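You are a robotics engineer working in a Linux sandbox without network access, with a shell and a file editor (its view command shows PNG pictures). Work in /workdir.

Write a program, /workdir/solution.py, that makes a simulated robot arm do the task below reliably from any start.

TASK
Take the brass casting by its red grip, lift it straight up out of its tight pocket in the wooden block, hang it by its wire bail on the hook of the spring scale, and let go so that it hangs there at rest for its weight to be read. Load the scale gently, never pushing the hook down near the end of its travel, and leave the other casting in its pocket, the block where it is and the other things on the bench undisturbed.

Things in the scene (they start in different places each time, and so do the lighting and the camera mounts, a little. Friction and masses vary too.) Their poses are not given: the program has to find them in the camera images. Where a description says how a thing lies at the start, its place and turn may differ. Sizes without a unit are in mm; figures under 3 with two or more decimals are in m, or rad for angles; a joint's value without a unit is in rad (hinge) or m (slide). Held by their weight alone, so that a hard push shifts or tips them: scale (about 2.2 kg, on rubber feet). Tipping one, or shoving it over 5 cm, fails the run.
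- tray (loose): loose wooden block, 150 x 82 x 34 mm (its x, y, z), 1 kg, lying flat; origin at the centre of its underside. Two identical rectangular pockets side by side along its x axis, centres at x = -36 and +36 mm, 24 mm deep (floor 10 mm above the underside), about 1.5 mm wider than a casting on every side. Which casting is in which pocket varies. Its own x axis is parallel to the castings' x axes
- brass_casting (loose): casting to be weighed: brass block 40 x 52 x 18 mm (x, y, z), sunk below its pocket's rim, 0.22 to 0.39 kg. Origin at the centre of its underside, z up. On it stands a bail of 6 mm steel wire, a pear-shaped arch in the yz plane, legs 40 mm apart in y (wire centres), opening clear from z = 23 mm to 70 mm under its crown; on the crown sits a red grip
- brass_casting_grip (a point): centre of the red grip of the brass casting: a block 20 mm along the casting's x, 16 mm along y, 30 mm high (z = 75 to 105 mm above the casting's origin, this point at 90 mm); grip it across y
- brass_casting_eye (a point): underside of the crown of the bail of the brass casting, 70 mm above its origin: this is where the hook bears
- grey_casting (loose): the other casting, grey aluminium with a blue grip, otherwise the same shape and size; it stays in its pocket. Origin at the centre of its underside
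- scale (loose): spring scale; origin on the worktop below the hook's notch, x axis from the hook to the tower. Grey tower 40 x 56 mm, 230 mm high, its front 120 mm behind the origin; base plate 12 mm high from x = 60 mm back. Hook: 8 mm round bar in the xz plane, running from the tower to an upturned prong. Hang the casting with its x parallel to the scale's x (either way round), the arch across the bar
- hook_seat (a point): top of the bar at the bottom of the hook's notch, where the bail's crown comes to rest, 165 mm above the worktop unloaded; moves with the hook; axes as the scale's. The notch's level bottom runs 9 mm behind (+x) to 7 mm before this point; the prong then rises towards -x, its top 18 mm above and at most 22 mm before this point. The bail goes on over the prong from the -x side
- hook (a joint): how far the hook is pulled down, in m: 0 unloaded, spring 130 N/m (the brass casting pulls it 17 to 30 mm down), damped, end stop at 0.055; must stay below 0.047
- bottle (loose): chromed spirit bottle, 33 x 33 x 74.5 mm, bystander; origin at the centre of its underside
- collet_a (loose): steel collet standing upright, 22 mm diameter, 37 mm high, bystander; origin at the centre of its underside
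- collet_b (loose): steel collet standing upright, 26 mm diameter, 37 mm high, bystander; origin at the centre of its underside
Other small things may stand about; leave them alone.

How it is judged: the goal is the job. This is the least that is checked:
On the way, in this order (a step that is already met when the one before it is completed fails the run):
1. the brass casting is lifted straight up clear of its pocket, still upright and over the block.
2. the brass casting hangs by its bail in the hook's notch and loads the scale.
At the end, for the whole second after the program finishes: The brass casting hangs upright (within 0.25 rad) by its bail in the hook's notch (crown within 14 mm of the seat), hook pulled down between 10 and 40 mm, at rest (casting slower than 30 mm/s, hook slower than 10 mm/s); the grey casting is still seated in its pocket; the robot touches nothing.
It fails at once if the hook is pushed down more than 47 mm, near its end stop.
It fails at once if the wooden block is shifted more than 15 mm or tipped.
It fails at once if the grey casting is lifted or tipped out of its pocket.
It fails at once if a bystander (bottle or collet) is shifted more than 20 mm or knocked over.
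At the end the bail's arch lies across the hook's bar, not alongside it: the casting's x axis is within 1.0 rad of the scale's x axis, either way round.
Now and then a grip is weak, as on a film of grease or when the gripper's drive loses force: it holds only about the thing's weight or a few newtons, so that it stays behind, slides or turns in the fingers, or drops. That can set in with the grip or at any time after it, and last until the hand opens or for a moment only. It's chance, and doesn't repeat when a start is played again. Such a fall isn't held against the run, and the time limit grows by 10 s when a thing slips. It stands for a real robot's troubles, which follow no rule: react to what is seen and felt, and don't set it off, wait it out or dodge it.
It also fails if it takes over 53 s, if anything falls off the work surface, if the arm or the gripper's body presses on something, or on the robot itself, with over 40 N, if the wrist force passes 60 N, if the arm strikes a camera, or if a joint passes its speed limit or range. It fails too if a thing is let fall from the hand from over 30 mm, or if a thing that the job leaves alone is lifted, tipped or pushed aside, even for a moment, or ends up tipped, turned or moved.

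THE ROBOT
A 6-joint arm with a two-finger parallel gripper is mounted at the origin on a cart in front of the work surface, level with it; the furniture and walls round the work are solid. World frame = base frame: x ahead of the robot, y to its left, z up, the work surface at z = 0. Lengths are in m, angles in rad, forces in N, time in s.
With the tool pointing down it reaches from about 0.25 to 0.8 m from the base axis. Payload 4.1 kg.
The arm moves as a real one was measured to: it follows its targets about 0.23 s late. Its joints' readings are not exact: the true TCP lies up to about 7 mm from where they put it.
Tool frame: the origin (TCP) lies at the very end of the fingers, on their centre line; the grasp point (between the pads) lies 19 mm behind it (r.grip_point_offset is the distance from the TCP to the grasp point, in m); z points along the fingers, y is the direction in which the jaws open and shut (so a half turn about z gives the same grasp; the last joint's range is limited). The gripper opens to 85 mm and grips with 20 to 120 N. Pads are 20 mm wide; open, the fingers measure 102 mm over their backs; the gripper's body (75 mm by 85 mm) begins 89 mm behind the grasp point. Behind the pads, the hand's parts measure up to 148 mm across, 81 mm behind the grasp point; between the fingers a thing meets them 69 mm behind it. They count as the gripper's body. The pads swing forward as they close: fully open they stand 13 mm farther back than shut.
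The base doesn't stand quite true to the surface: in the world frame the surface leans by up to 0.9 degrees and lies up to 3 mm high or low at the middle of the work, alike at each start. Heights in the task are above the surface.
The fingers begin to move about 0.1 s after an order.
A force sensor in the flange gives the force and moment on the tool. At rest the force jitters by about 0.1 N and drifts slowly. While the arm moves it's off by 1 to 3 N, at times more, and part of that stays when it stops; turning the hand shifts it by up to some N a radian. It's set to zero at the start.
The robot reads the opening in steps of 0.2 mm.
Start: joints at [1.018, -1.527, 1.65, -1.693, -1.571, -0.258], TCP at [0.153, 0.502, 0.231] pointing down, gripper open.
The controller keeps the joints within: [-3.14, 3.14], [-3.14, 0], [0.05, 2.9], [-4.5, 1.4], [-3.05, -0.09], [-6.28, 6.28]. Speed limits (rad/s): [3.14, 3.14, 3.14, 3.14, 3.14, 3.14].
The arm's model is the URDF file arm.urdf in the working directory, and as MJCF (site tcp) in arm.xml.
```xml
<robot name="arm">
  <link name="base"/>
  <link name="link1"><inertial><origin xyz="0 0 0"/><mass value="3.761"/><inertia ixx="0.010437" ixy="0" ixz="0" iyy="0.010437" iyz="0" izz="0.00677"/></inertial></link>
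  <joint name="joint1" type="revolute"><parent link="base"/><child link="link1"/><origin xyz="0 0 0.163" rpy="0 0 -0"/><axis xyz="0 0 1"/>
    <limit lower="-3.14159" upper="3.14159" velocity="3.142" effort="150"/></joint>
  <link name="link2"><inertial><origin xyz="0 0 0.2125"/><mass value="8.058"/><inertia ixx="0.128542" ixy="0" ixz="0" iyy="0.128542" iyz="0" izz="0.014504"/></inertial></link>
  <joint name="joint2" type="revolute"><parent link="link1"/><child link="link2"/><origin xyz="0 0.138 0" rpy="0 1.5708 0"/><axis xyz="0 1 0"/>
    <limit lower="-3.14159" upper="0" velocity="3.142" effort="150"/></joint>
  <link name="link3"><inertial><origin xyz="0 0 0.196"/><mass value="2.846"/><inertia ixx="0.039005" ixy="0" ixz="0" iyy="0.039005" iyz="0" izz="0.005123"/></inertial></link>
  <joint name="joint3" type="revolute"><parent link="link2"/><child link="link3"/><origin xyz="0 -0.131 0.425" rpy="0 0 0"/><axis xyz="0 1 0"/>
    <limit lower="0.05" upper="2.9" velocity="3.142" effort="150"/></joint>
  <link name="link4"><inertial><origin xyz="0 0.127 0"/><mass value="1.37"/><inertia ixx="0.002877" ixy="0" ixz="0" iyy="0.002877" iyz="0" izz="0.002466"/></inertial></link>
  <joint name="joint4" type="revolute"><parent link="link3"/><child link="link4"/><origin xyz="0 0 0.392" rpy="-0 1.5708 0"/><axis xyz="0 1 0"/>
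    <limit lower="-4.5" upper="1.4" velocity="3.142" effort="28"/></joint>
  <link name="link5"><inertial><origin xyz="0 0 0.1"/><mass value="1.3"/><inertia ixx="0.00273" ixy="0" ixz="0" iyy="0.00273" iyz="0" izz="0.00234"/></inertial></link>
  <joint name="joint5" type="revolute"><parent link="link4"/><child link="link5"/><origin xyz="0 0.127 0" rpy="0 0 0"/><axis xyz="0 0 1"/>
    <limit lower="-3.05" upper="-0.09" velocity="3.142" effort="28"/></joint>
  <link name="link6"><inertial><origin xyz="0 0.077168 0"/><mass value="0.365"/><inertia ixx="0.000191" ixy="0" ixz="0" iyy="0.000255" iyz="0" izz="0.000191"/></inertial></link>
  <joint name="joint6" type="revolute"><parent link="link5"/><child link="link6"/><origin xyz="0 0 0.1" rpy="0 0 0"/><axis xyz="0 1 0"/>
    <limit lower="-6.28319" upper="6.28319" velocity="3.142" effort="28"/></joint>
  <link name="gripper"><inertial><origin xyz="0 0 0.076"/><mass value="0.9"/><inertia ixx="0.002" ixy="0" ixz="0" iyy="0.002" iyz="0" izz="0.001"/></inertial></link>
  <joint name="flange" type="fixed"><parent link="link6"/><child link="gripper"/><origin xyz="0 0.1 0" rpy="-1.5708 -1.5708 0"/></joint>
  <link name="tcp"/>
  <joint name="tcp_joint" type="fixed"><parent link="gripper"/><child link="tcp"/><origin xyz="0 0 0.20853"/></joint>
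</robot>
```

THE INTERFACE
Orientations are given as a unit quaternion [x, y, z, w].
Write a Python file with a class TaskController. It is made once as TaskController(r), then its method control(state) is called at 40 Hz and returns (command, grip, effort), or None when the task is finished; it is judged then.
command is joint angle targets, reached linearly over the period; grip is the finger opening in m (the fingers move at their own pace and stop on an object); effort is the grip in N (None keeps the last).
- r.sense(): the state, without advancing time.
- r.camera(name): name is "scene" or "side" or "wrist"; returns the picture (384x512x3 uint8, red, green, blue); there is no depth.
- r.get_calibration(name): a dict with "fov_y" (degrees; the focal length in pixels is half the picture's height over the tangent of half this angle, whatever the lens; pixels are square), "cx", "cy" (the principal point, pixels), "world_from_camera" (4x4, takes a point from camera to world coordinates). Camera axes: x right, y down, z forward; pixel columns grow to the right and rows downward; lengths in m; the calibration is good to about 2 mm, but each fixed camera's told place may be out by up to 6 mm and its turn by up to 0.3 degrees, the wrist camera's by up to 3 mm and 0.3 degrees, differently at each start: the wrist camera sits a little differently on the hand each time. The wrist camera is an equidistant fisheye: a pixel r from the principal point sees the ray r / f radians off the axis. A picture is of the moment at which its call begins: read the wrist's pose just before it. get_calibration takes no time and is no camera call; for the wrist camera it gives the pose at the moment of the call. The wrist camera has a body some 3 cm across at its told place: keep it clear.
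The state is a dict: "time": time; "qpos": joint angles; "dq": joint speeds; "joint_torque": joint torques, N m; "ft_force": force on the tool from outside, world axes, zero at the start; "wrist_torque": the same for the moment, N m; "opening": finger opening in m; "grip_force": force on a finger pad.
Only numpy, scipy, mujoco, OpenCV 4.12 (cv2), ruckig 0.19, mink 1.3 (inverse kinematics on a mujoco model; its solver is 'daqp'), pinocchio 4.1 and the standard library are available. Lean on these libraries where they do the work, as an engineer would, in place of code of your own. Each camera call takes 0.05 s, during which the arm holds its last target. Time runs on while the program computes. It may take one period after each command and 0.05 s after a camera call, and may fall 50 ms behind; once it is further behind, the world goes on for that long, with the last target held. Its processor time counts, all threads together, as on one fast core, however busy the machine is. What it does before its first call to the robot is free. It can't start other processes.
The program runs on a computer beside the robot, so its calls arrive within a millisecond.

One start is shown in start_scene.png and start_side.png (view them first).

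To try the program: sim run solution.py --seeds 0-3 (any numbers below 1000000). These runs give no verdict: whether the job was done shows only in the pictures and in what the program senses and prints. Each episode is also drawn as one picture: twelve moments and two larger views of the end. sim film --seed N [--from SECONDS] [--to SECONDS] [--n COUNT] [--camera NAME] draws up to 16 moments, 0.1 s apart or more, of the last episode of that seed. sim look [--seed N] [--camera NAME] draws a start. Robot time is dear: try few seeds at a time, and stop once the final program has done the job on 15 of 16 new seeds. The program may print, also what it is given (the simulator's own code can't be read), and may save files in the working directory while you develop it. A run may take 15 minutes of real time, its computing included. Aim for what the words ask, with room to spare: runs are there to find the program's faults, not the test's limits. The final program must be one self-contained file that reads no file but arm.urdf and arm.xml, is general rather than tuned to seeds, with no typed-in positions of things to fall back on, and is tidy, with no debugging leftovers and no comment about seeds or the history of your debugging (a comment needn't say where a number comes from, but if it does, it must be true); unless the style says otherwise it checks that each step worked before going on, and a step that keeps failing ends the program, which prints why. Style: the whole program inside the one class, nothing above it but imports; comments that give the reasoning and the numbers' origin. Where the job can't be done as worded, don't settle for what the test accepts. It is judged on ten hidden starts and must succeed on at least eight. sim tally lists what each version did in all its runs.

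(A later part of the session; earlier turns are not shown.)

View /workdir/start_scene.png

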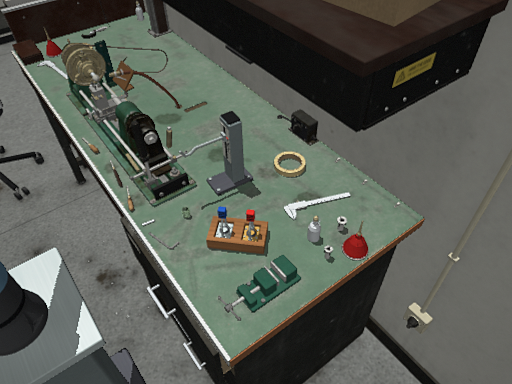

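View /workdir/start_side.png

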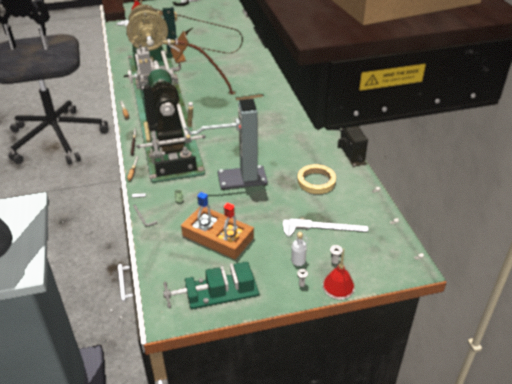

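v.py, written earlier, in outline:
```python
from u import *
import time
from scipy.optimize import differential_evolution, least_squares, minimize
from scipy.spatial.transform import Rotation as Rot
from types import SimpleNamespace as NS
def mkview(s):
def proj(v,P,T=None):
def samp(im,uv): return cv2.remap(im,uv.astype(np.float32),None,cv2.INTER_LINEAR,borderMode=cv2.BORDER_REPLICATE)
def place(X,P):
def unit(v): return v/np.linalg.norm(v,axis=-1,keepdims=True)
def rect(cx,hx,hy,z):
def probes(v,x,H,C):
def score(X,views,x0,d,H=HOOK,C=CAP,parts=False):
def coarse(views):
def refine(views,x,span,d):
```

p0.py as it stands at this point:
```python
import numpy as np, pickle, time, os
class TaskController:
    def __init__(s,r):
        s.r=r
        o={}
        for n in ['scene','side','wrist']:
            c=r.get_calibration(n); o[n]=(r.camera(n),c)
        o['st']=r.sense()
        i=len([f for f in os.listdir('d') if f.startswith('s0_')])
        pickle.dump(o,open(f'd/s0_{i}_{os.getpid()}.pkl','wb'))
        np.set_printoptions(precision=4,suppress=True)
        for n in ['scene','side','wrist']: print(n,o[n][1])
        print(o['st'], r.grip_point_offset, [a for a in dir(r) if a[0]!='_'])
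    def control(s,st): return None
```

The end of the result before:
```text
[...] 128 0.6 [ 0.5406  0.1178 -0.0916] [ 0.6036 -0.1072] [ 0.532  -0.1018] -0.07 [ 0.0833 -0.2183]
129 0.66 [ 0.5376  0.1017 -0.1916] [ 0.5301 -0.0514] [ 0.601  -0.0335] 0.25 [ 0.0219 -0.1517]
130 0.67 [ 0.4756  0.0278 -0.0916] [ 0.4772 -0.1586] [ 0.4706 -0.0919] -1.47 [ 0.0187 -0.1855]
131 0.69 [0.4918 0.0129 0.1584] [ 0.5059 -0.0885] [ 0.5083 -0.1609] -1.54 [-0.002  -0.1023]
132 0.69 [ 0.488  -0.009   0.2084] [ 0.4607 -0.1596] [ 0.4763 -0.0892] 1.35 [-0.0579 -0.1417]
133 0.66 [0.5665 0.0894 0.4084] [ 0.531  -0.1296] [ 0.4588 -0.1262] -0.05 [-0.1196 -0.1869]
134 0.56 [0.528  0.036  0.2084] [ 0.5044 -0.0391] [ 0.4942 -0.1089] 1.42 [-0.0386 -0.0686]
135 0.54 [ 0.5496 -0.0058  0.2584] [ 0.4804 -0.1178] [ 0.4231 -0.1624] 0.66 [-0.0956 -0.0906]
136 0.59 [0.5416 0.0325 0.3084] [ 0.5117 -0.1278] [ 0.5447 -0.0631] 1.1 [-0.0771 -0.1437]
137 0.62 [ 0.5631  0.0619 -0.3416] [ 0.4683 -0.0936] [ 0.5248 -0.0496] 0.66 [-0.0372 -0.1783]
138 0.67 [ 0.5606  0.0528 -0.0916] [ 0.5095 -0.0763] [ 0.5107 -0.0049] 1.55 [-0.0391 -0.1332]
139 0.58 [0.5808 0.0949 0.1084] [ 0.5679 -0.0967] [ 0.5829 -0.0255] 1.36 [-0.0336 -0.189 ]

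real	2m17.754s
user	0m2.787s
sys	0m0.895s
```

```bash
cd /workdir; cat > g.py <<'E'
from v import *
import itertools
def mask(im,col):
    r,g,b=np.moveaxis(im.astype(np.float32),2,0)
    if col=='red': return (r>50)&(g<.5*r)&(np.abs(g-b)<.22*(r-b))
    if col=='blue': return (b>50)&(r<.6*b)&(g<.78*b)
    if col=='wood': return (r>50)&(g<.8*r)&(g>.55*r)&(b<.88*g)
def blobs(v,col):
    n,l,st,ce=cv2.connectedComponentsWithStats(mask(v.rgb,col).astype(np.uint8))
    return [(ce[k],np.argwhere(l==k)[:,::-1]) for k in range(1,n) if st[k,4]>20]
a=np.arange(16)*np.pi/8; D=np.array([np.cos(a),np.sin(a)])
C=np.array(list(itertools.product((-1,1),repeat=3)))
def mounted(v,m):
    M=np.eye(4);M[:3,:3]=Rot.from_rotvec(m[3:]).as_matrix();M[:3,3]=m[:3]; return v.T@M
def fitgrips(V,r,b,mp=1):
    obs=[]
    for v in V:
        for k,(col,p) in enumerate((('red',r),('blue',b))):
            u=proj(v,p); B=min(blobs(v,col),key=lambda B:np.linalg.norm(B[0]-u)); obs.append((v,k,(B[1]@D).max(0)))
    def res(x):
        d=x[3:6]-x[:3]; R=Rot.from_euler('z',np.arctan2(d[1],d[0])); o=[]
        for v,k,s in obs:
            T=mounted(v,x[6:12]); p=x[3*k:3*k+3]; rr=x[12]
            o.append((proj(v,p+R.apply(C*(np.array([.01,.008,.015])-rr)),T)@D).max(0)+rr*v.f/np.linalg.norm(p-T[:3,3])+x[13]-s)
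        return np.r_[np.concatenate(o),x[6:9]/.002*mp,x[9:12]/.003*mp]
    f=least_squares(res,np.r_[r,b,np.zeros(6),.002,0],loss='soft_l1',f_scale=.7,x_scale='jac'); return f.x,f.fun[:-6].reshape(-1,16)
if __name__=='__main__':
  import v as vv
  for t,r,b in [(292,[.5456,-.0932,.1],[.4758,-.0737,.1]),(544,[.5332,-.094,.1],[.5223,-.1637,.1])]:
    sh,_=pickle.load(open(f'd/p2_{t}.pkl','rb')); V=[mkview(s) for s in sh]; r=np.array(r);b=np.array(b)
    for idx in ([5,6],[6,7],[5,6,7],[5,6,8],[6,7,8],[5,6,7,8],[2,3,4,5,6,7,8]):
        x,e=fitgrips([V[i] for i in idx],r,b); print(idx,(x[:13]*1000).round(1),x[13].round(2),np.linalg.norm(x[:3]-x[3:6]).round(4),e.std().round(2))
    print(e.std(1))
    m=x[6:12]
    for v in V[2:9]: v.T=mounted(v,m)
    (s,x),_,_=coarse(V[:2]); W=[V[i] for i in (2,3,4,5,6)]
    x,s=refine(W,x,np.array([.02,.02,.02,.15]),.004);x,s=refine(W,x,np.array([.005,.005,.008,.04]),.0012);print(x,s)
    def f(p):
        H=HOOK.copy();H[0,0]+=p[4];H[0,2]+=p[5];H[3,0]+=p[6];H[3,2]+=p[7];H[4,2]+=p[8];Cc=CAP+p[9:13]
        return -score((x+p[:4]*[1,1,1,10])[None],W,x,.001,H,Cc)[0]
    o=differential_evolution(f,[(-.008,.008)]*13,maxiter=120,popsize=8,tol=1e-4,polish=False,seed=1);p=o.x;print(p*1000,o.fun)
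    H=HOOK.copy();H[0,0]+=p[4];H[0,2]+=p[5];H[3,0]+=p[6];H[3,2]+=p[7];H[4,2]+=p[8];Cc=CAP+p[9:13];x=x+p[:4]*[1,1,1,10];print(x,H*1000,Cc)
    cv2.imwrite(f'm{t}.png',np.hstack([draw(v,x,H,Cc) for v in W]))
E
python g.py
```

```text
[5, 6] [546.7 -90.6 106.6 477.6 -74.  104.6  -0.8  -0.2  -0.    0.2  -0.6  -0.    3.4] -0.71 0.0711 0.28
[6, 7] [546.4 -90.6 106.4 477.2 -73.8 103.9  -0.8  -0.1  -0.    0.1  -0.3   0.1   3.2] -0.66 0.0713 0.36
[5, 6, 7] [546.5 -90.6 106.5 477.5 -74.  104.6  -0.9  -0.1  -0.    0.1  -0.4   0.    3.3] -0.68 0.071 0.34
[5, 6, 8] [546.6 -90.7 101.8 476.4 -73.9 100.   -1.1  -0.6  -0.2   1.7   0.7   0.4   2.7] -0.75 0.0722 0.32
[6, 7, 8] [546.7 -90.6 101.  476.3 -73.7  99.5  -1.3  -1.   -0.2   1.5   1.1   0.5   2.7] -0.66 0.0723 0.36
[5, 6, 7, 8] [546.6 -90.6 101.2 476.4 -73.8  99.6  -1.2  -0.8  -0.2   1.9   1.1   0.5   2.8] -0.65 0.0722 0.34
[2, 3, 4, 5, 6, 7, 8] [546.5 -90.5 100.9 476.5 -73.7  99.9  -0.9  -0.6  -0.2   2.3  -0.1   2.6   2.5] -0.87 0.072 0.4
[0.3384 0.4456 0.4412 0.2794 0.4976 0.3146 0.2559 0.3131 0.2321 0.3023 0.3784 0.3776 0.359  0.2321]
[ 0.5295  0.0779 -0.0026 -0.3568] 0.5729676485061646
[-1.3517 -0.025   2.245   1.2414  2.2237 -0.5306 -3.8681 -2.1616 -5.0378 -2.9284  0.1087  0.7488 -5.066 ] -0.6283164024353027
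[ 0.5282  0.0778 -0.0003 -0.3444] [[-15.7763   0.     178.4694]
 [ -7.       0.     161.    ]
 [  9.       0.     161.    ]
 [ 23.1319   0.     172.8384]
 [108.       0.     173.9622]] [0.1371 0.0181 0.0232 0.2279]
[5, 6] [ 533.1  -88.    96.7  521.5 -161.    94.9   -1.4   -0.2   -0.1    0.4   -1.    -0.1    3.4] -0.55 0.0739 0.36
[6, 7] [ 533.2  -88.3   95.8  521.5 -160.8   95.5   -1.4   -0.2   -0.1    0.3   -0.6    0.     3.8] -0.4 0.0734 0.33
[5, 6, 7] [ 533.2  -88.2   96.2  521.4 -160.8   95.5   -1.5   -0.2   -0.     0.4   -0.7    0.     3.6] -0.48 0.0735 0.38
[5, 6, 8] [ 533.3  -88.3   97.9  521.6 -160.2   98.1   -1.8    0.5    0.1    0.6   -0.1    0.2    3.1] -0.66 0.0728 0.45
[6, 7, 8] [ 533.2  -88.3   97.3  521.8 -159.9   98.4   -1.9    0.3    0.1    0.6    0.3    0.3    3.2] -0.6 0.0725 0.43
[5, 6, 7, 8] [ 533.2  -88.3   98.3  521.6 -160.1   98.4   -2.     0.6    0.2    0.8    0.4    0.3    3.3] -0.64 0.0727 0.45
[2, 3, 4, 5, 6, 7, 8] [ 533.1  -88.2   99.3  521.6 -159.8   99.4   -1.8    1.4    0.3    2.9   -0.4    0.6    3.2] -0.73 0.0725 0.46
[0.5317 0.3925 0.3971 0.3237 0.3634 0.2849 0.5602 0.3297 0.3325 0.2359 0.4228 0.3986 0.4029 0.438 ]
[ 0.5427  0.0809 -0.0041  0.0616] 0.478719562292099
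[-1.8488 -0.6144  2.315   2.0069  2.3064 -1.4225 -2.4479 -3.0657 -6.6992 -2.7861  0.1982  0.5584 -7.6636] -0.5225446224212646
[ 0.5409  0.0803 -0.0018  0.0816] [[-15.6936   0.     177.5775]
 [ -7.       0.     161.    ]
 [  9.       0.     161.    ]
 [ 24.5521   0.     171.9343]
 [108.       0.     172.3008]] [0.1372 0.0182 0.0231 0.2253]
```

View /workdir/m292.png

```bash
cd /workdir; python -c "
from g import *
sh,_=pickle.load(open(f'd/p2_292.pkl','rb')); V=[mkview(s) for s in sh]
m=np.array([-1.0,-.7,-.2,2,.3,1])/1000
x=np.array([0.5282,0.0778,-0.0003,-0.3444]); rows=[]
# orthographic rectification onto the hook's plane, 6 px per mm, grid every 10 mm
for i in (4,5,6,8):
  v=V[i];v.T=mounted(v,m)
  Z,X=np.mgrid[.2:.145:-1/8000,-.04:.16:1/8000]; P=np.stack([X,0*X,Z],-1)
  uv=proj(v,place(x[None],P.reshape(-1,3))[0]).reshape(*X.shape,2)
  im=cv2.remap(v.rgb[...,::-1].copy(),uv.astype(np.float32),None,cv2.INTER_CUBIC); im[::80]=(0,0,255); im[:,::80]=(0,0,255); im[:,320]=(255,0,0);im[280]=(255,0,0);rows.append(im)
cv2.imwrite('m.png',np.vstack(rows[:3]))
"
```

View /workdir/m.png

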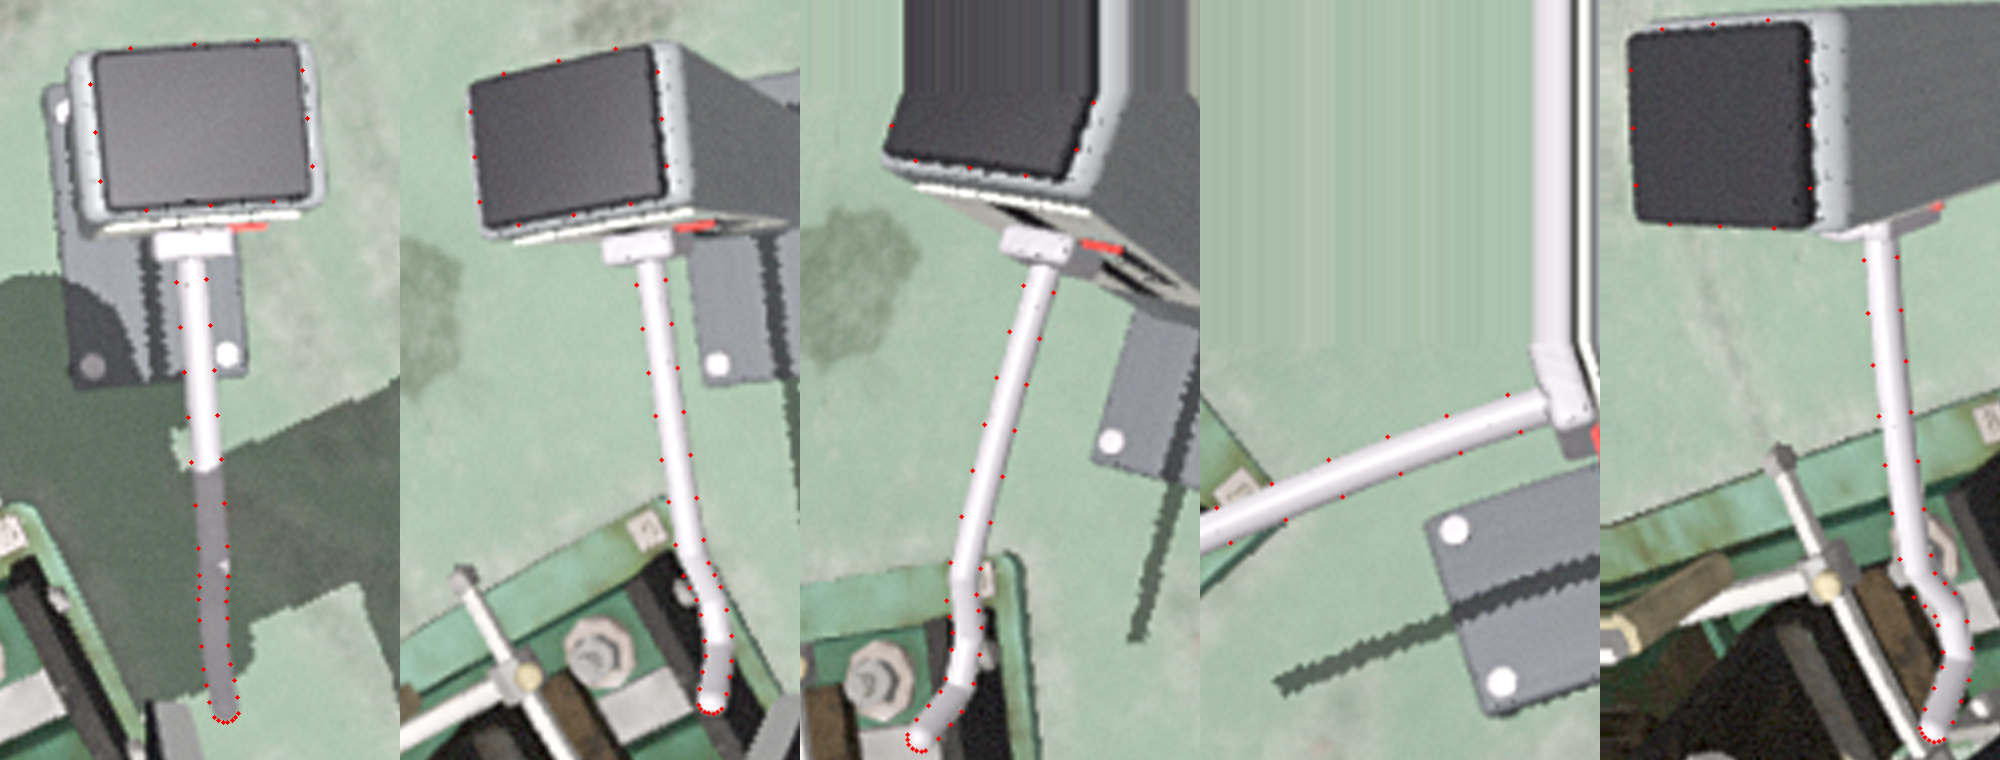

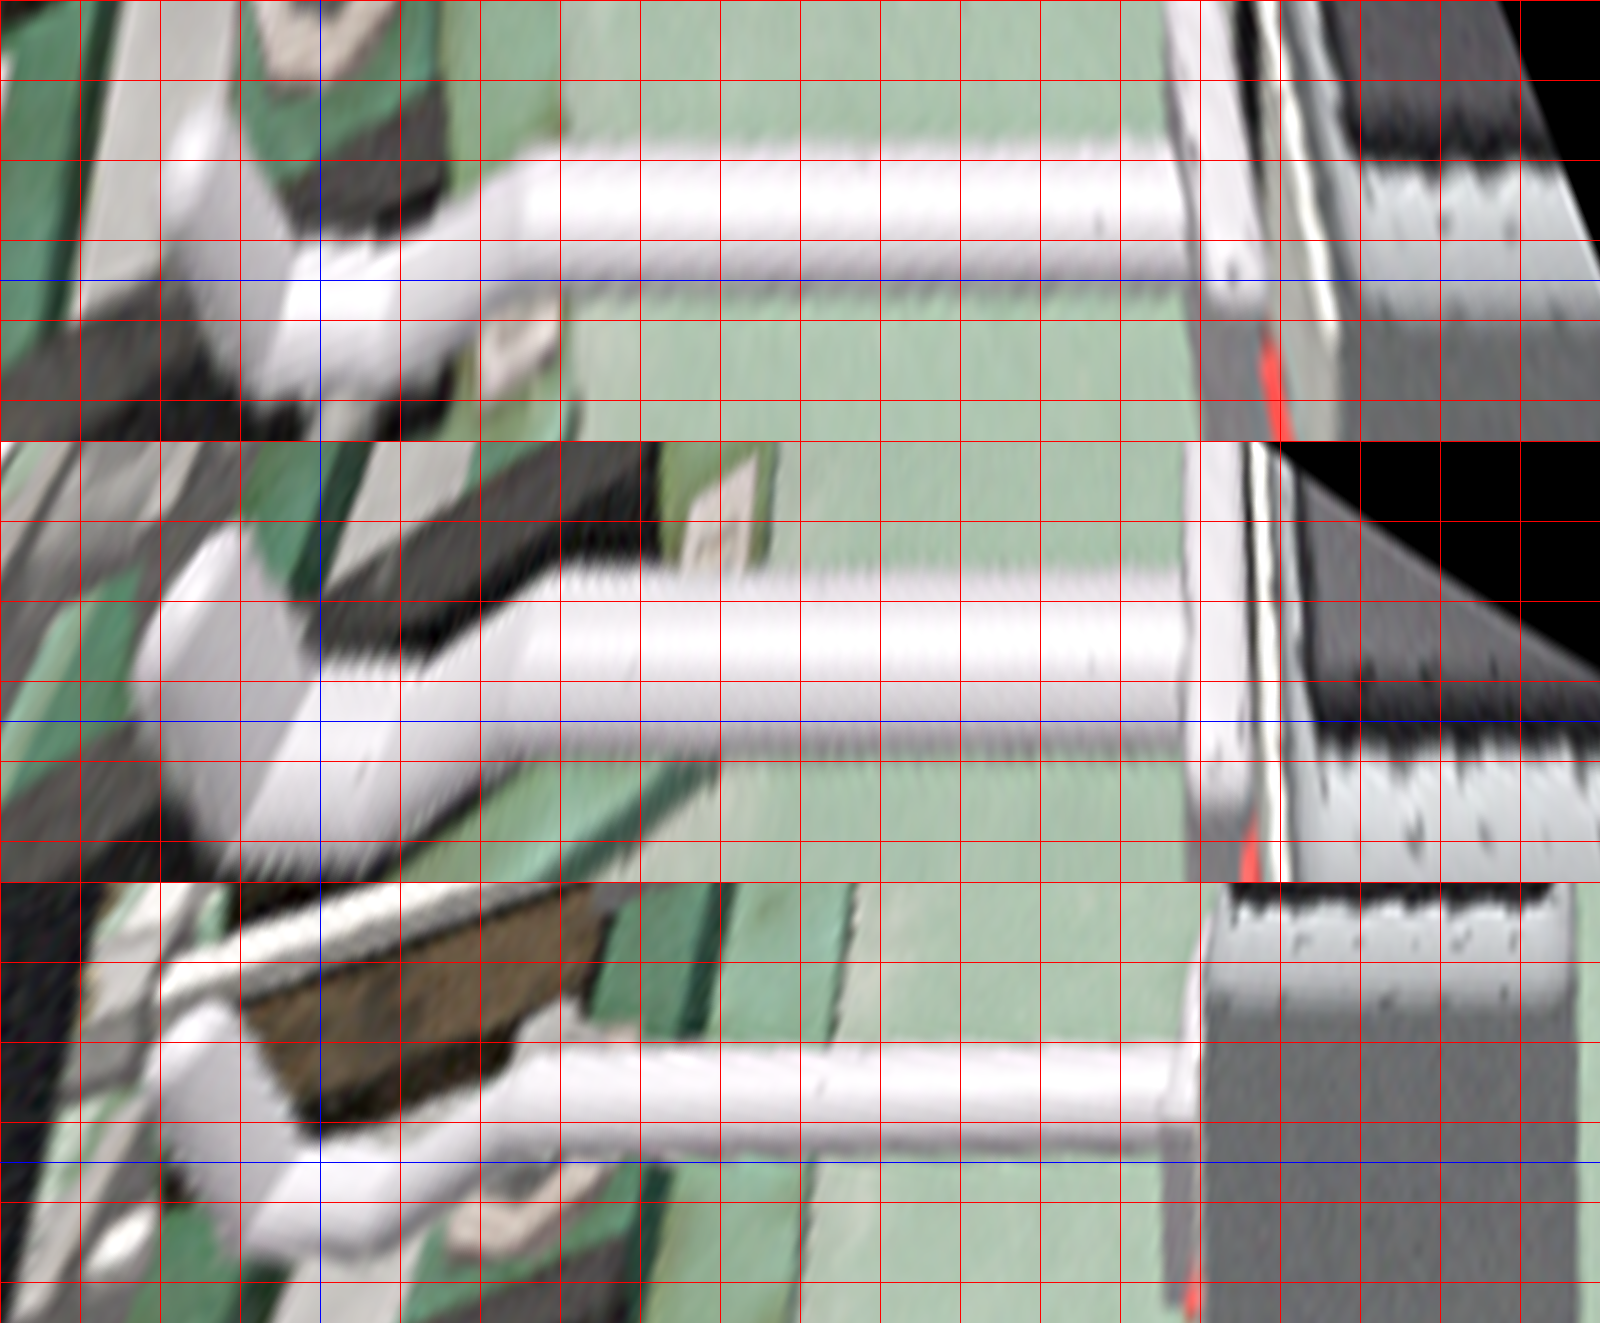

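```bash
cd /workdir; cat > solution.py <<'E'
import itertools
from types import SimpleNamespace

import cv2
import mink
import mujoco
import numpy as np
import ruckig
from scipy.optimize import differential_evolution, least_squares
from scipy.spatial.transform import Rotation


class TaskController:
    class Failed(Exception):
        """A step that can't be made good."""

    class Slipped(Exception):
        """The casting is not, or no longer, in the hand."""

    DT = 0.025
    CORNERS = np.array(list(itertools.product((-1, 1), repeat=3)))
    COMPASS = np.array([np.cos(np.arange(16) * np.pi / 8), np.sin(np.arange(16) * np.pi / 8)])

    GRIP_HALF = np.array([0.010, 0.008, 0.015])
    EYE = np.array([0, 0, -0.020])
    SEAT_Z = 0.165
    SPRING = 130.0
    HOOK = np.array([[-17, 0, 179], [-7, 0, 161], [9, 0, 161], [24, 0, 173], [106, 0, 173]]) / 1000
    CAP = (0.137, 0.018, 0.023, 0.2275)
    LEDGE_X, LEDGE_Z = 0.65, 0.55
    WRIST = 0.3085
    OPEN = 0.036
    EFFORT = 70.0

    def __init__(self, r):
        self.arm = mink.Configuration(mujoco.MjModel.from_xml_path("arm.xml"))
        self.tcp_task = mink.FrameTask("tcp", "site", 1.0, 1.0)
        self.r = r
        self.state = r.sense()
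        self.hold_here()
        self.grip = 0.085
        self.holding = False
        self.mount = np.zeros(6)
        self.steps = self.job()

    def control(self, state):
        self.state = state
        try:
            next(self.steps)
        except StopIteration:
            return None
        except self.Failed as why:
            print(f"Stopped: {why}")
            return None
        return self.q, self.grip, self.EFFORT

    def log(self, *a): pass

    # ---------------------------------------------------------------- the job

    def job(self):
        fixed = [self.look("scene"), self.look("side")]
        red, blue = self.spot_grips(fixed)
        self.scale = self.spot_scale(fixed)
        yield from self.survey_scale()
        casting = yield from self.survey_block(red, blue)
        yield from self.pick(casting)
        yield from self.carry()
        yield from self.hang()
        yield from self.let_go()

    def survey_scale(self):
        S = self.scale_frame()
        self.grip = self.OPEN
        poses = [self.off_ledge(S @ self.hand([0.02, y, 0.30], 0, 0.12)) for y in (0.02, -0.09)]
        yield from self.move(self.at_height(self.target, 0.33), 0.45, 1.2)
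        yield from self.move(self.at_height(poses[0], 0.33), 0.45, 1.2)
        self.scale_views = []
        for pose in poses:
            yield from self.move(pose, 0.3, 1.2)
            yield from self.settle()
            self.scale_views.append(self.look("wrist"))
        self.fit_scale(self.scale_views, [0.025, 0.025, 0.015, 0.2], 0.004)

    def survey_block(self, red, blue):
        yaw = np.arctan2(*(blue - red)[1::-1])
        grasp = self.choose_grasp(self.frame(red, yaw))
        yaw = np.arctan2(grasp[1, 0], grasp[0, 0])
        views = []
        for turn in (1.1 if yaw < self.scale[3] else -1.1, 0):
            yield from self.move(self.off_ledge(self.hand(red + [0, 0, 0.11], yaw + turn)), 0.3, 1.2)
            yield from self.settle()
            views.append(self.look("wrist"))
        casting, blue = self.fit_grips(views, red, blue)
        self.fit_scale(self.scale_views, [0.006, 0.006, 0.01, 0.05], 0.0012)
        yield from self.move(self.shift(self.choose_grasp(casting), [0, 0, 0.04]), 0.25, 1.0)
        yield from self.settle()
        views.append(self.look("wrist"))
        casting, self.blue = self.fit_grips(views, casting[:3, 3], blue)
        return casting

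    def pick(self, casting):
        grasp = self.choose_grasp(casting)
        yield from self.move(self.shift(grasp, [0, 0, 0.038]), 0.1, 0.8)
        yield from self.move(grasp, 0.08, 0.5, guard=10)
        yield from self.settle()
        empty = yield from self.mean_force()
        yield from self.fingers(0.008)
        yield from self.wait(0.3)
        self.log("closed", self.state["opening"], self.state["grip_force"], (yield from self.mean_force()) - empty)
        if np.dot(casting[:3, 1], grasp[:3, 1]) > 0:
            casting = casting @ self.frame([0, 0, 0], np.pi)
        self.in_hand = np.linalg.inv(grasp) @ casting
        self.holding = True
        self.look("wrist")
        yield from self.move(self.shift(self.target, [0, 0, 0.012]), 0.04, 0.3, guard=12)
        yield from self.settle()
        self.log("lift1", (yield from self.mean_force()) - empty)
        self.look("wrist")
        yield from self.move(self.shift(self.target, [0, 0, 0.028]), 0.08, 0.4, guard=8)
        yield from self.settle()
        self.weight = (empty - (yield from self.mean_force()))[2]
        self.log("weight", self.weight)
        self.look("wrist")

    def eye_at(self, p):
        return self.scale_frame() @ self.frame(np.add(p, [0, 0, self.SEAT_Z]) - self.EYE) @ np.linalg.inv(self.in_hand)

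    def carry(self):
        goal = self.eye_at([-0.05, 0, 0.045])
        yield from self.move(self.off_ledge(self.at_height(self.target, goal[2, 3])), 0.15, 0.5, guard=10)
        x, y, _, _ = np.linalg.inv(self.scale_frame()) @ self.target @ self.in_hand[:, 3]
        if x > -0.05 and abs(y) > 0.06:
            yield from self.move(self.eye_at([-0.05, np.sign(y) * 0.05, 0.045]), 0.2, 0.5, guard=12)
        yield from self.move(self.eye_at([-0.05, 0, 0.033]), 0.2, 0.5, guard=12)
        yield from self.settle()
        view = self.look("wrist")
        self.fit_scale(self.scale_views + [view], [0.004, 0.004, 0.004, 0.03], 0.0012)

    def hang(self):
        yield from self.move(self.eye_at([-0.04, 0, 0.03]), 0.06, 0.4, guard=8)
        yield from self.move(self.eye_at([-0.004, 0, 0.028]), 0.05, 0.4, guard=6)
        yield from self.move(self.eye_at([0.003, 0, 0.008]), 0.05, 0.4, guard=6)
        yield from self.settle()
        free = yield from self.mean_force()
        self.look("wrist")
        yield from self.move(self.eye_at([0.003, 0, -0.014]), 0.03, 0.3, guard=7)
        yield from self.settle()
        f = (yield from self.mean_force()) - free
        depth = np.clip(0.014 + (self.weight - f[2]) / self.SPRING, 0.014, 0.033)
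        self.log("load", f, depth)
        self.look("wrist")
        yield from self.move(self.eye_at([0.003, 0, -depth]), 0.03, 0.3, guard=7)
        yield from self.settle()
        self.log("load2", (yield from self.mean_force()) - free)
        self.look("wrist"); self.look("side")

    def let_go(self):
        self.holding = False
        yield from self.fingers(self.OPEN)
        yield from self.wait(0.3)
        self.log("released", (yield from self.mean_force()))
        self.look("wrist")
        yield from self.move(self.shift(self.target, [0, 0, 0.045]), 0.1, 0.5, guard=8)
        yield from self.settle()
        for i in range(6):
            self.look("wrist")
            yield from self.wait(0.1)
        self.look("side")

    # ---------------------------------------------------------------- geometry

    @staticmethod
    def frame(p, yaw=0.0):
        T = np.eye(4)
        T[:3, :3] = Rotation.from_euler("z", yaw).as_matrix()
        T[:3, 3] = p
        return T

    def hand(self, p, yaw, lean=0.0):
        T = self.frame(p)
        T[:3, :3] = Rotation.from_euler("ZYX", [yaw, -lean, np.pi]).as_matrix()
        return T

    def shift(self, T, by):
        return self.frame(by) @ T

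    def at_height(self, T, z):
        return self.shift(T, [0, 0, z - T[2, 3]])

    @staticmethod
    def apply(T, points):
        return points @ T[:3, :3].T + T[:3, 3]

    @staticmethod
    def unit(v):
        return v / np.linalg.norm(v, axis=-1, keepdims=True)

    def scale_frame(self):
        return self.frame(self.scale[:3], self.scale[3])

    def ledge_gap(self, T):
        x, _, z = self.apply(T, np.array([0, 0, -self.WRIST - 0.02]))
        return np.hypot(max(self.LEDGE_X - x, 0), max(self.LEDGE_Z - z, 0)) - 0.04

    def off_ledge(self, T):
        while self.ledge_gap(T) < 0.025:
            T = self.shift(T, [-0.002, 0, 0])
        return T

    def clearance(self, T, points):
        boxes = np.array([[0, 0, -22, 11, 27, 22], [0, 0, -57, 15, 48, 13], [0, 0, -97, 20, 68, 28],
                          [0, 0, -240, 40, 43, 132], [79, 11, -188, 20, 20, 20]]) / 1000
        outside = np.abs(self.apply(np.linalg.inv(T), points)[:, None] - boxes[:, :3]) - boxes[:, 3:]
        return (np.linalg.norm(np.maximum(outside, 0), axis=2) + np.minimum(outside.max(2), 0)).min()

    def choose_grasp(self, casting):
        S = self.scale_frame()
        bar = np.vstack([np.linspace(a, b, 12) for a, b in zip(self.HOOK, self.HOOK[1:])]) + [0, 0, 0.002]
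        tower = np.mgrid[0.12:0.16:5j, -0.028:0.028:5j, 0:0.23:16j].reshape(3, -1).T
        obstacles = self.apply(S, np.vstack([bar, tower]))
        options = []
        for turn, lean in itertools.product((0, np.pi), (0, 0.1, 0.2, 0.3, 0.45, -0.15, -0.3)):
            hold = self.hand([0, 0, 0], 0, lean) @ self.frame([0, 0, 0.010])
            grasp = casting @ self.frame([0, 0, 0], turn) @ hold
            over_hook = S @ self.frame([0, 0, self.SEAT_Z + 0.05]) @ hold
            gap = min(min(self.clearance(self.shift(grasp, [0, 0, z]), obstacles) for z in (0, 0.03, 0.06)) - 0.004,
                      self.ledge_gap(over_hook), self.ledge_gap(self.shift(grasp, [0, 0, 0.04])))
            swing = np.arccos(np.clip(-grasp[:3, 1] @ S[:3, 1], -1, 1))
            options.append((min(gap, 0.022) - 0.015 * abs(lean) - 0.003 * swing, gap, lean, grasp))
        _, gap, lean, grasp = max(options, key=lambda o: o[0])
        self.log("grasp gap, lean", gap, lean)
        return grasp

    # ---------------------------------------------------------------- motion

    def hold_here(self):
        self.q = np.array(self.state["qpos"])
        self.arm.update(self.q)
        self.target = self.arm.get_transform_frame_to_world("tcp", "site").as_matrix()

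    def tick(self):
        yield
        if self.holding and self.state["opening"] < 0.011:
            self.holding = False
            raise self.Failed("dropped")

    def move(self, goal, speed, accel, guard=np.inf):
        start, force = self.target, self.state["ft_force"]
        line = goal[:3, 3] - start[:3, 3]
        turn = Rotation.from_matrix(goal[:3, :3] @ start[:3, :3].T).as_rotvec()
        length = max(np.linalg.norm(line), 0.16 * np.linalg.norm(turn))
        if length < 1e-4:
            return
        limits = ruckig.InputParameter(1)
        limits.target_position = [length]
        limits.max_velocity, limits.max_acceleration, limits.max_jerk = [speed], [accel], [10 * accel]
        profile = ruckig.Trajectory(1)
        ruckig.Ruckig(1).calculate(limits, profile)
        for t in np.arange(self.DT, profile.duration + self.DT, self.DT):
            share = profile.at_time(min(t, profile.duration))[0][0] / length
            self.target = self.shift(start, share * line)
            self.target[:3, :3] = Rotation.from_rotvec(share * turn).as_matrix() @ start[:3, :3]
            self.tcp_task.set_target(mink.SE3.from_matrix(self.target))
            for _ in range(3):
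                self.arm.integrate_inplace(mink.solve_ik(self.arm, [self.tcp_task], 1.0, "daqp", 1e-9), 1.0)
            self.q = self.arm.q
            yield from self.tick()
            if np.linalg.norm(self.state["ft_force"] - force) > guard:
                self.hold_here()
                raise self.Failed("the hand met something")

    def wait(self, seconds):
        for _ in range(round(seconds / self.DT)):
            yield from self.tick()

    def settle(self):
        for _ in range(40):
            if np.abs(self.state["qpos"] - self.q).max() < 6e-4:
                return
            yield from self.tick()

    def mean_force(self):
        samples = []
        for _ in range(8):
            yield from self.tick()
            samples.append(self.state["ft_force"])
        return np.mean(samples, axis=0)

    def fingers(self, opening):
        for self.grip in np.linspace(self.state["opening"], opening, 20):
            yield from self.tick()

    # ---------------------------------------------------------------- vision

    def look(self, name):
        cal = self.r.get_calibration(name)
        rgb = self.r.camera(name)
        r, g, b = cv2.split(cv2.GaussianBlur(rgb.astype(np.float32), (0, 0), 0.8))
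        return SimpleNamespace(
            rgb=rgb, fisheye=name == "wrist", pose=np.array(cal["world_from_camera"]), hand=self.target,
            f=rgb.shape[0] / 2 / np.tan(np.radians(cal["fov_y"]) / 2), centre=np.array([cal["cx"], cal["cy"]]),
            green=np.clip((g - (r + b) / 2) / (g + 20) / 0.12, -0.3, 1.2), light=np.log(b + 20))

    def camera_pose(self, view, mount=None):
        if not view.fisheye:
            return view.pose
        mount = self.mount if mount is None else mount
        error = np.eye(4)
        error[:3, :3], error[:3, 3] = cv2.Rodrigues(mount[3:])[0], mount[:3]
        return view.pose @ error

    def project(self, view, points, mount=None):
        T = self.camera_pose(view, mount)
        p = (points - T[:3, 3]) @ T[:3, :3]
        if view.fisheye:
            off_axis = np.hypot(p[..., 0], p[..., 1]) + 1e-12
            k = np.arctan2(off_axis, p[..., 2]) / off_axis
        else:
            k = 1 / p[..., 2]
        return view.centre + view.f * p[..., :2] * k[..., None]

    def ray(self, view, pixel):
        xy = (pixel - view.centre) / view.f
        angle = np.linalg.norm(xy)
        local = np.r_[xy * np.sinc(angle / np.pi), np.cos(angle)] if view.fisheye else self.unit(np.r_[xy, 1])
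        T = self.camera_pose(view)
        return T[:3, 3], T[:3, :3] @ local

    @staticmethod
    def sample(image, pixels):
        return cv2.remap(image, pixels.astype(np.float32), None, cv2.INTER_LINEAR, borderMode=cv2.BORDER_REPLICATE)

    @staticmethod
    def mask(view, colour):
        r, g, b = cv2.split(view.rgb.astype(np.float32))
        if colour == "red":
            return (r > 50) & (g < 0.5 * r) & (np.abs(g - b) < 0.22 * (r - b))
        return (b > 50) & (r < 0.6 * b) & (g < 0.78 * b)

    def blobs(self, view, colour):
        n, labels, stats, _ = cv2.connectedComponentsWithStats(self.mask(view, colour).astype(np.uint8))
        return [np.argwhere(labels == k)[:, ::-1] for k in range(1, n) if stats[k, cv2.CC_STAT_AREA] >= 15]

    def triangulate(self, views, colour):
        found = []
        for pair in itertools.product(*(self.blobs(view, colour) for view in views)):
            (a, u), (b, v) = (self.ray(view, blob.mean(0)) for view, blob in zip(views, pair))
            ranges = np.linalg.lstsq(np.c_[u, -v], b - a, rcond=None)[0]
            p, q = a + ranges[0] * u, b + ranges[1] * v
            areas = np.array([len(blob) * (d / view.f) ** 2 for view, blob, d in zip(views, pair, ranges)])
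            if np.linalg.norm(p - q) < 0.02 and ranges.min() > 0 and 1e-4 < areas.min() and areas.max() < 14e-4:
                found.append((p + q) / 2)
        return found

    def spot_grips(self, views):
        def misfit(pair):
            red, blue = pair
            return abs(np.linalg.norm((red - blue)[:2]) - 0.072) + (abs(red[2] - 0.1) + abs(blue[2] - 0.1)) / 4

        pairs = list(itertools.product(self.triangulate(views, "red"), self.triangulate(views, "blue")))
        if not pairs or misfit(min(pairs, key=misfit)) > 0.04:
            raise self.Failed("no red and blue grip side by side in the fixed cameras")
        self.log("grips", *min(pairs, key=misfit))
        rays = [self.ray(views[0], self.project(views[0], p)) for p in min(pairs, key=misfit)]
        return [o + v * (0.1 - o[2]) / v[2] for o, v in rays]

    def outline(self, view, colour, near):
        pixel = self.project(view, near)
        blob = min(self.blobs(view, colour), key=lambda b: np.linalg.norm(b.mean(0) - pixel), default=None)
        if blob is None or np.linalg.norm(blob.mean(0) - pixel) > 40:
            return None
        return (blob @ self.COMPASS).max(0)

    def box_outline(self, view, T, half, mount=None):
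        pixels = self.project(view, self.apply(T, self.CORNERS * (half - 0.003)), mount)
        return (pixels @ self.COMPASS).max(0) + 0.003 * view.f / np.linalg.norm(T[:3, 3] - view.pose[:3, 3]) - 0.65

    def fit_grips(self, views, red, blue):
        seen = [(view, k, self.outline(view, colour, p)) for view in views
                for k, (colour, p) in enumerate((("red", red), ("blue", blue)))]
        seen = [s for s in seen if s[2] is not None]

        def frames(x):
            yaw = np.arctan2(x[4] - x[1], x[3] - x[0])
            return self.frame(x[:3], yaw), self.frame(x[3:6], yaw)

        def residuals(x):
            T = frames(x)
            errors = [self.box_outline(view, T[k], self.GRIP_HALF, x[6:]) - outline for view, k, outline in seen]
            return np.concatenate(errors + [x[6:9] / 0.002, x[9:] / 0.003, [(x[2] - x[5]) / 0.001]])

        fit = least_squares(residuals, np.r_[red, blue, self.mount], loss="soft_l1", f_scale=0.7, x_scale=0.001, max_nfev=30)
        self.mount = fit.x[6:]
        self.log("fit grips", fit.x * 1000, len(seen), fit.fun.std(), np.linalg.norm(fit.x[:3] - fit.x[3:6]))
        return frames(fit.x)[0], fit.x[3:6]

    @staticmethod
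    def place(poses, points):
        x, y, z, yaw = poses.T[:, :, None]
        c, s = np.cos(yaw), np.sin(yaw)
        px, py, pz = points.T
        return np.stack([x + c * px - s * py, y + s * px + c * py, z + pz], axis=-1)

    def scale_edges(self, view, pose):
        eye = self.apply(np.linalg.inv(self.frame(pose[:3], pose[3])), view.pose[:3, 3])
        points, normals = [], []
        for a, b, n in zip(self.HOOK, self.HOOK[1:], (3, 2, 3, 7)):
            axis = a + (np.arange(n)[:, None] + 0.5) / n * (b - a)
            side = self.unit(np.cross(b - a, axis - eye))
            points += [axis, axis]
            normals += [side, -side]
        tip, sight = self.HOOK[0], self.HOOK[0] - eye
        side = self.unit(np.cross(tip - self.HOOK[1], sight))
        ahead = self.unit(np.cross(sight, side))
        fan = np.linspace(-1, 1, 7)[:, None]
        points.append(np.tile(tip, (7, 1)))
        normals.append(ahead * np.cos(fan) + side * np.sin(fan))
        normals = np.vstack(normals)
        x, half_x, half_y, z = self.CAP
        rim = np.array([e for s in (-1, 1) for k in (-0.6, 0, 0.6) for e in ([s, k, 0], [k, s, 0])])
        return (np.vstack(points) + 0.004 * normals, normals), (rim * [half_x, half_y, 0] + [x, 0, z], np.trunc(rim))

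    def scale_score(self, poses, view, edges, gap):
        def step(image, points, normals):
            inner, outer = (self.project(view, self.place(poses, points + d * normals)) for d in (-gap, gap))
            return [self.sample(m, outer) - self.sample(m, inner) for m in image]

        lighter, greener = step((view.light, view.green), *edges[0])
        bar = np.tanh(np.maximum(-2 * lighter, -0.2) + greener).mean(1)
        cap = np.tanh(step((view.light,), *edges[1])[0]).mean(1)
        return 0.7 * bar + 0.3 * cap

    def spot_scale(self, views):
        grid = np.mgrid[0.25:0.85:0.005, -0.45:0.45:0.005].reshape(2, -1).T
        spots = np.c_[grid, np.zeros((len(grid), 2))]
        score = 0
        for view in views:
            column = self.project(view, self.place(spots, np.outer([0.23, 0.19, 0.14, 0.09, 0.04], [0, 0, 1])))
            across = np.r_[view.pose[:2, 0], 0] * 0.05
            flanks = np.array([[0, 0, z] + k * across for z in (0.23, 0.14, 0.09) for k in (-1, 1)])
            light, green = self.sample(view.light, column), self.sample(view.green, column)
            score = (score + np.clip(light[:, 1:].mean(1) - light[:, 0], -1, 0.8) - light[:, 1:].std(1)
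                     - np.abs(green[:, 1:]).mean(1)
                     + self.sample(view.green, self.project(view, self.place(spots, flanks))).mean(1))
        towers = spots[np.argsort(-score)[:60]]
        options = []
        for yaw in np.arange(-np.pi, np.pi, 0.05):
            poses = towers + [-self.CAP[0] * np.cos(yaw), -self.CAP[0] * np.sin(yaw), 0, yaw]
            score = np.mean([self.scale_score(poses, v, self.scale_edges(v, poses[0]), 0.004) for v in views], axis=0)
            options.append((score.max(), poses[score.argmax()]))
        score, pose = max(options, key=lambda o: o[0])
        self.log("spot scale", score, pose)
        return pose

    def fit_scale(self, views, span, gap):
        edges = [self.scale_edges(view, self.scale) for view in views]
        fit = differential_evolution(
            lambda poses: -np.mean([self.scale_score(poses.T, v, e, gap) for v, e in zip(views, edges)], axis=0),
            np.c_[self.scale - span, self.scale + span], x0=self.scale, maxiter=35, popsize=18, tol=1e-3,
            vectorized=True, updating="deferred", polish=False, seed=0)
        self.scale = fit.x
        self.log("fit scale", -fit.fun, fit.x)
E
cat > mkdev.py <<'E'
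import sys
s=open('solution.py').read().replace('class TaskController:','class Base:')
s+='''
import pickle
np.set_printoptions(precision=4,suppress=True,linewidth=200)
class TaskController(Base):
    def __init__(s,r):
        s.shots=[];s.trace=[];s.notes=[];s.tag=None
        super().__init__(r)
    def log(s,*a):
        a=[round(float(x),4) if isinstance(x,(float,np.floating)) else x for x in a]
        print(f"{s.state['time']:.1f}",*a)
    def look(s,n):
        v=super().look(n)
        if s.tag is None: s.tag=int(v.rgb.sum())%10000; print('tag',s.tag)
        s.shots.append(dict({k:x for k,x in vars(v).items() if k not in('green','light')},t=s.state['time'],name=n,mount=s.mount.copy(),in_hand=getattr(s,'in_hand',None),scale=getattr(s,'scale',None),holding=s.holding)); return v
    def control(s,st):
        s.trace.append((st,s.target.copy(),s.grip))
        try: c=super().control(st)
        except Exception:
            import traceback; traceback.print_exc(); c=None
        if c is None: pickle.dump((s.shots,s.trace),open(f'd/r_{s.tag}.pkl','wb'))
        return c
'''
if len(sys.argv)>1: s+=open(sys.argv[1]).read()
open('dev.py','w').write(s)
E
python mkdev.py; sim run dev.py --seeds 1-2
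```

```text
seed 1: ran (28.57 s, 0.15 s of it while the program computed)
  peaks (forces smoothed over 0.04 s; joint_speed as a share of its limit): {'wrist_N': 6.75, 'joint_speed': 0.56}
  printed:
    tag 997
    0.0 grips [ 0.5375 -0.0799  0.0917] [ 0.6065 -0.1002  0.0938]
    0.0 spot scale 0.7397 [0.4882 0.012  0.     0.0584]
    5.0 fit scale 0.647 [ 0.4836  0.0214 -0.0029  0.0938]
    5.0 grasp gap, lean 0.0371 0
    8.2 fit grips [533.8653 -80.4726  91.8906 605.6408 -99.1445  92.0893   1.325   -5.3278  -0.2534   1.0879   0.29    -0.0651] 4 0.9141 0.0742
    8.2 fit scale 0.5055 [ 0.4896  0.0203 -0.0023  0.0826]
    8.2 grasp gap, lean 0.0293 0
    9.5 fit grips [533.817  -80.7776  96.7145 604.3881 -98.9061  96.9251   1.0966  -3.3693  -0.3244   2.5755   0.6174   0.0749] 6 0.821 0.0729
    9.5 grasp gap, lean 0.0296 0
    12.2 closed 0.0123 69.7658 [-1.9479  0.9811  5.4974]
    13.4 lift1 [-0.6514 -0.2312 -3.903 ]
    14.8 weight 4.3717
    18.1 fit scale 0.501 [ 0.489   0.0205 -0.0026  0.0817]
    22.4 load [-0.2757  0.5278  1.7858] 0.033
    23.9 load2 [0.0338 0.6155 4.4009]
    25.0 released [-6.1314  0.3491  0.1782]
seed 2: ran (27.31 s, 0.16 s of it while the program computed)
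  peaks (forces smoothed over 0.04 s; joint_speed as a share of its limit): {'wrist_N': 4.83, 'joint_speed': 0.56}
  printed:
    tag 3743
    0.0 grips [ 0.5969 -0.1336  0.0929] [ 0.5383 -0.0912  0.0947]
    0.0 spot scale 0.5725 [0.5703 0.0233 0.     0.5084]
    5.0 fit scale 0.659 [ 0.5641  0.0166 -0.0043  0.4919]
    5.0 grasp gap, lean 0.0484 0
    8.0 fit grips [ 594.637  -141.7099   98.1187  536.7613  -98.366    97.8872   -1.4072   -3.667    -0.2811    1.397    -1.3701   -0.0975] 4 0.3726 0.0723
    8.0 fit scale 0.5511 [ 0.5682  0.0199 -0.0037  0.5096]
    8.0 grasp gap, lean 0.0443 0
    9.3 fit grips [ 594.6713 -141.6805   98.6103  536.7682  -98.5321   98.2887   -1.2608   -3.4084   -0.3183    1.8117   -1.7605   -0.1607] 6 0.3402 0.0722
    9.3 grasp gap, lean 0.0443 0
    12.0 closed 0.0121 70.3883 [-0.3185  0.6052  3.9787]
    13.1 lift1 [-0.2105 -0.2914 -2.5954]
    14.4 weight 2.8943
    17.5 fit scale 0.5246 [ 0.5686  0.019  -0.0027  0.5122]
    21.8 load [ 0.3142 -0.5645  2.3773] 0.018
    22.7 load2 [ 0.1068 -1.1543  2.9496]
    23.8 released [-1.3965 -1.74    0.4286]
seed 1 drawn, picture: /workdir/pics/film_11_1.png
seed 2 drawn, picture: /workdir/pics/film_11_2.png
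2 run
```

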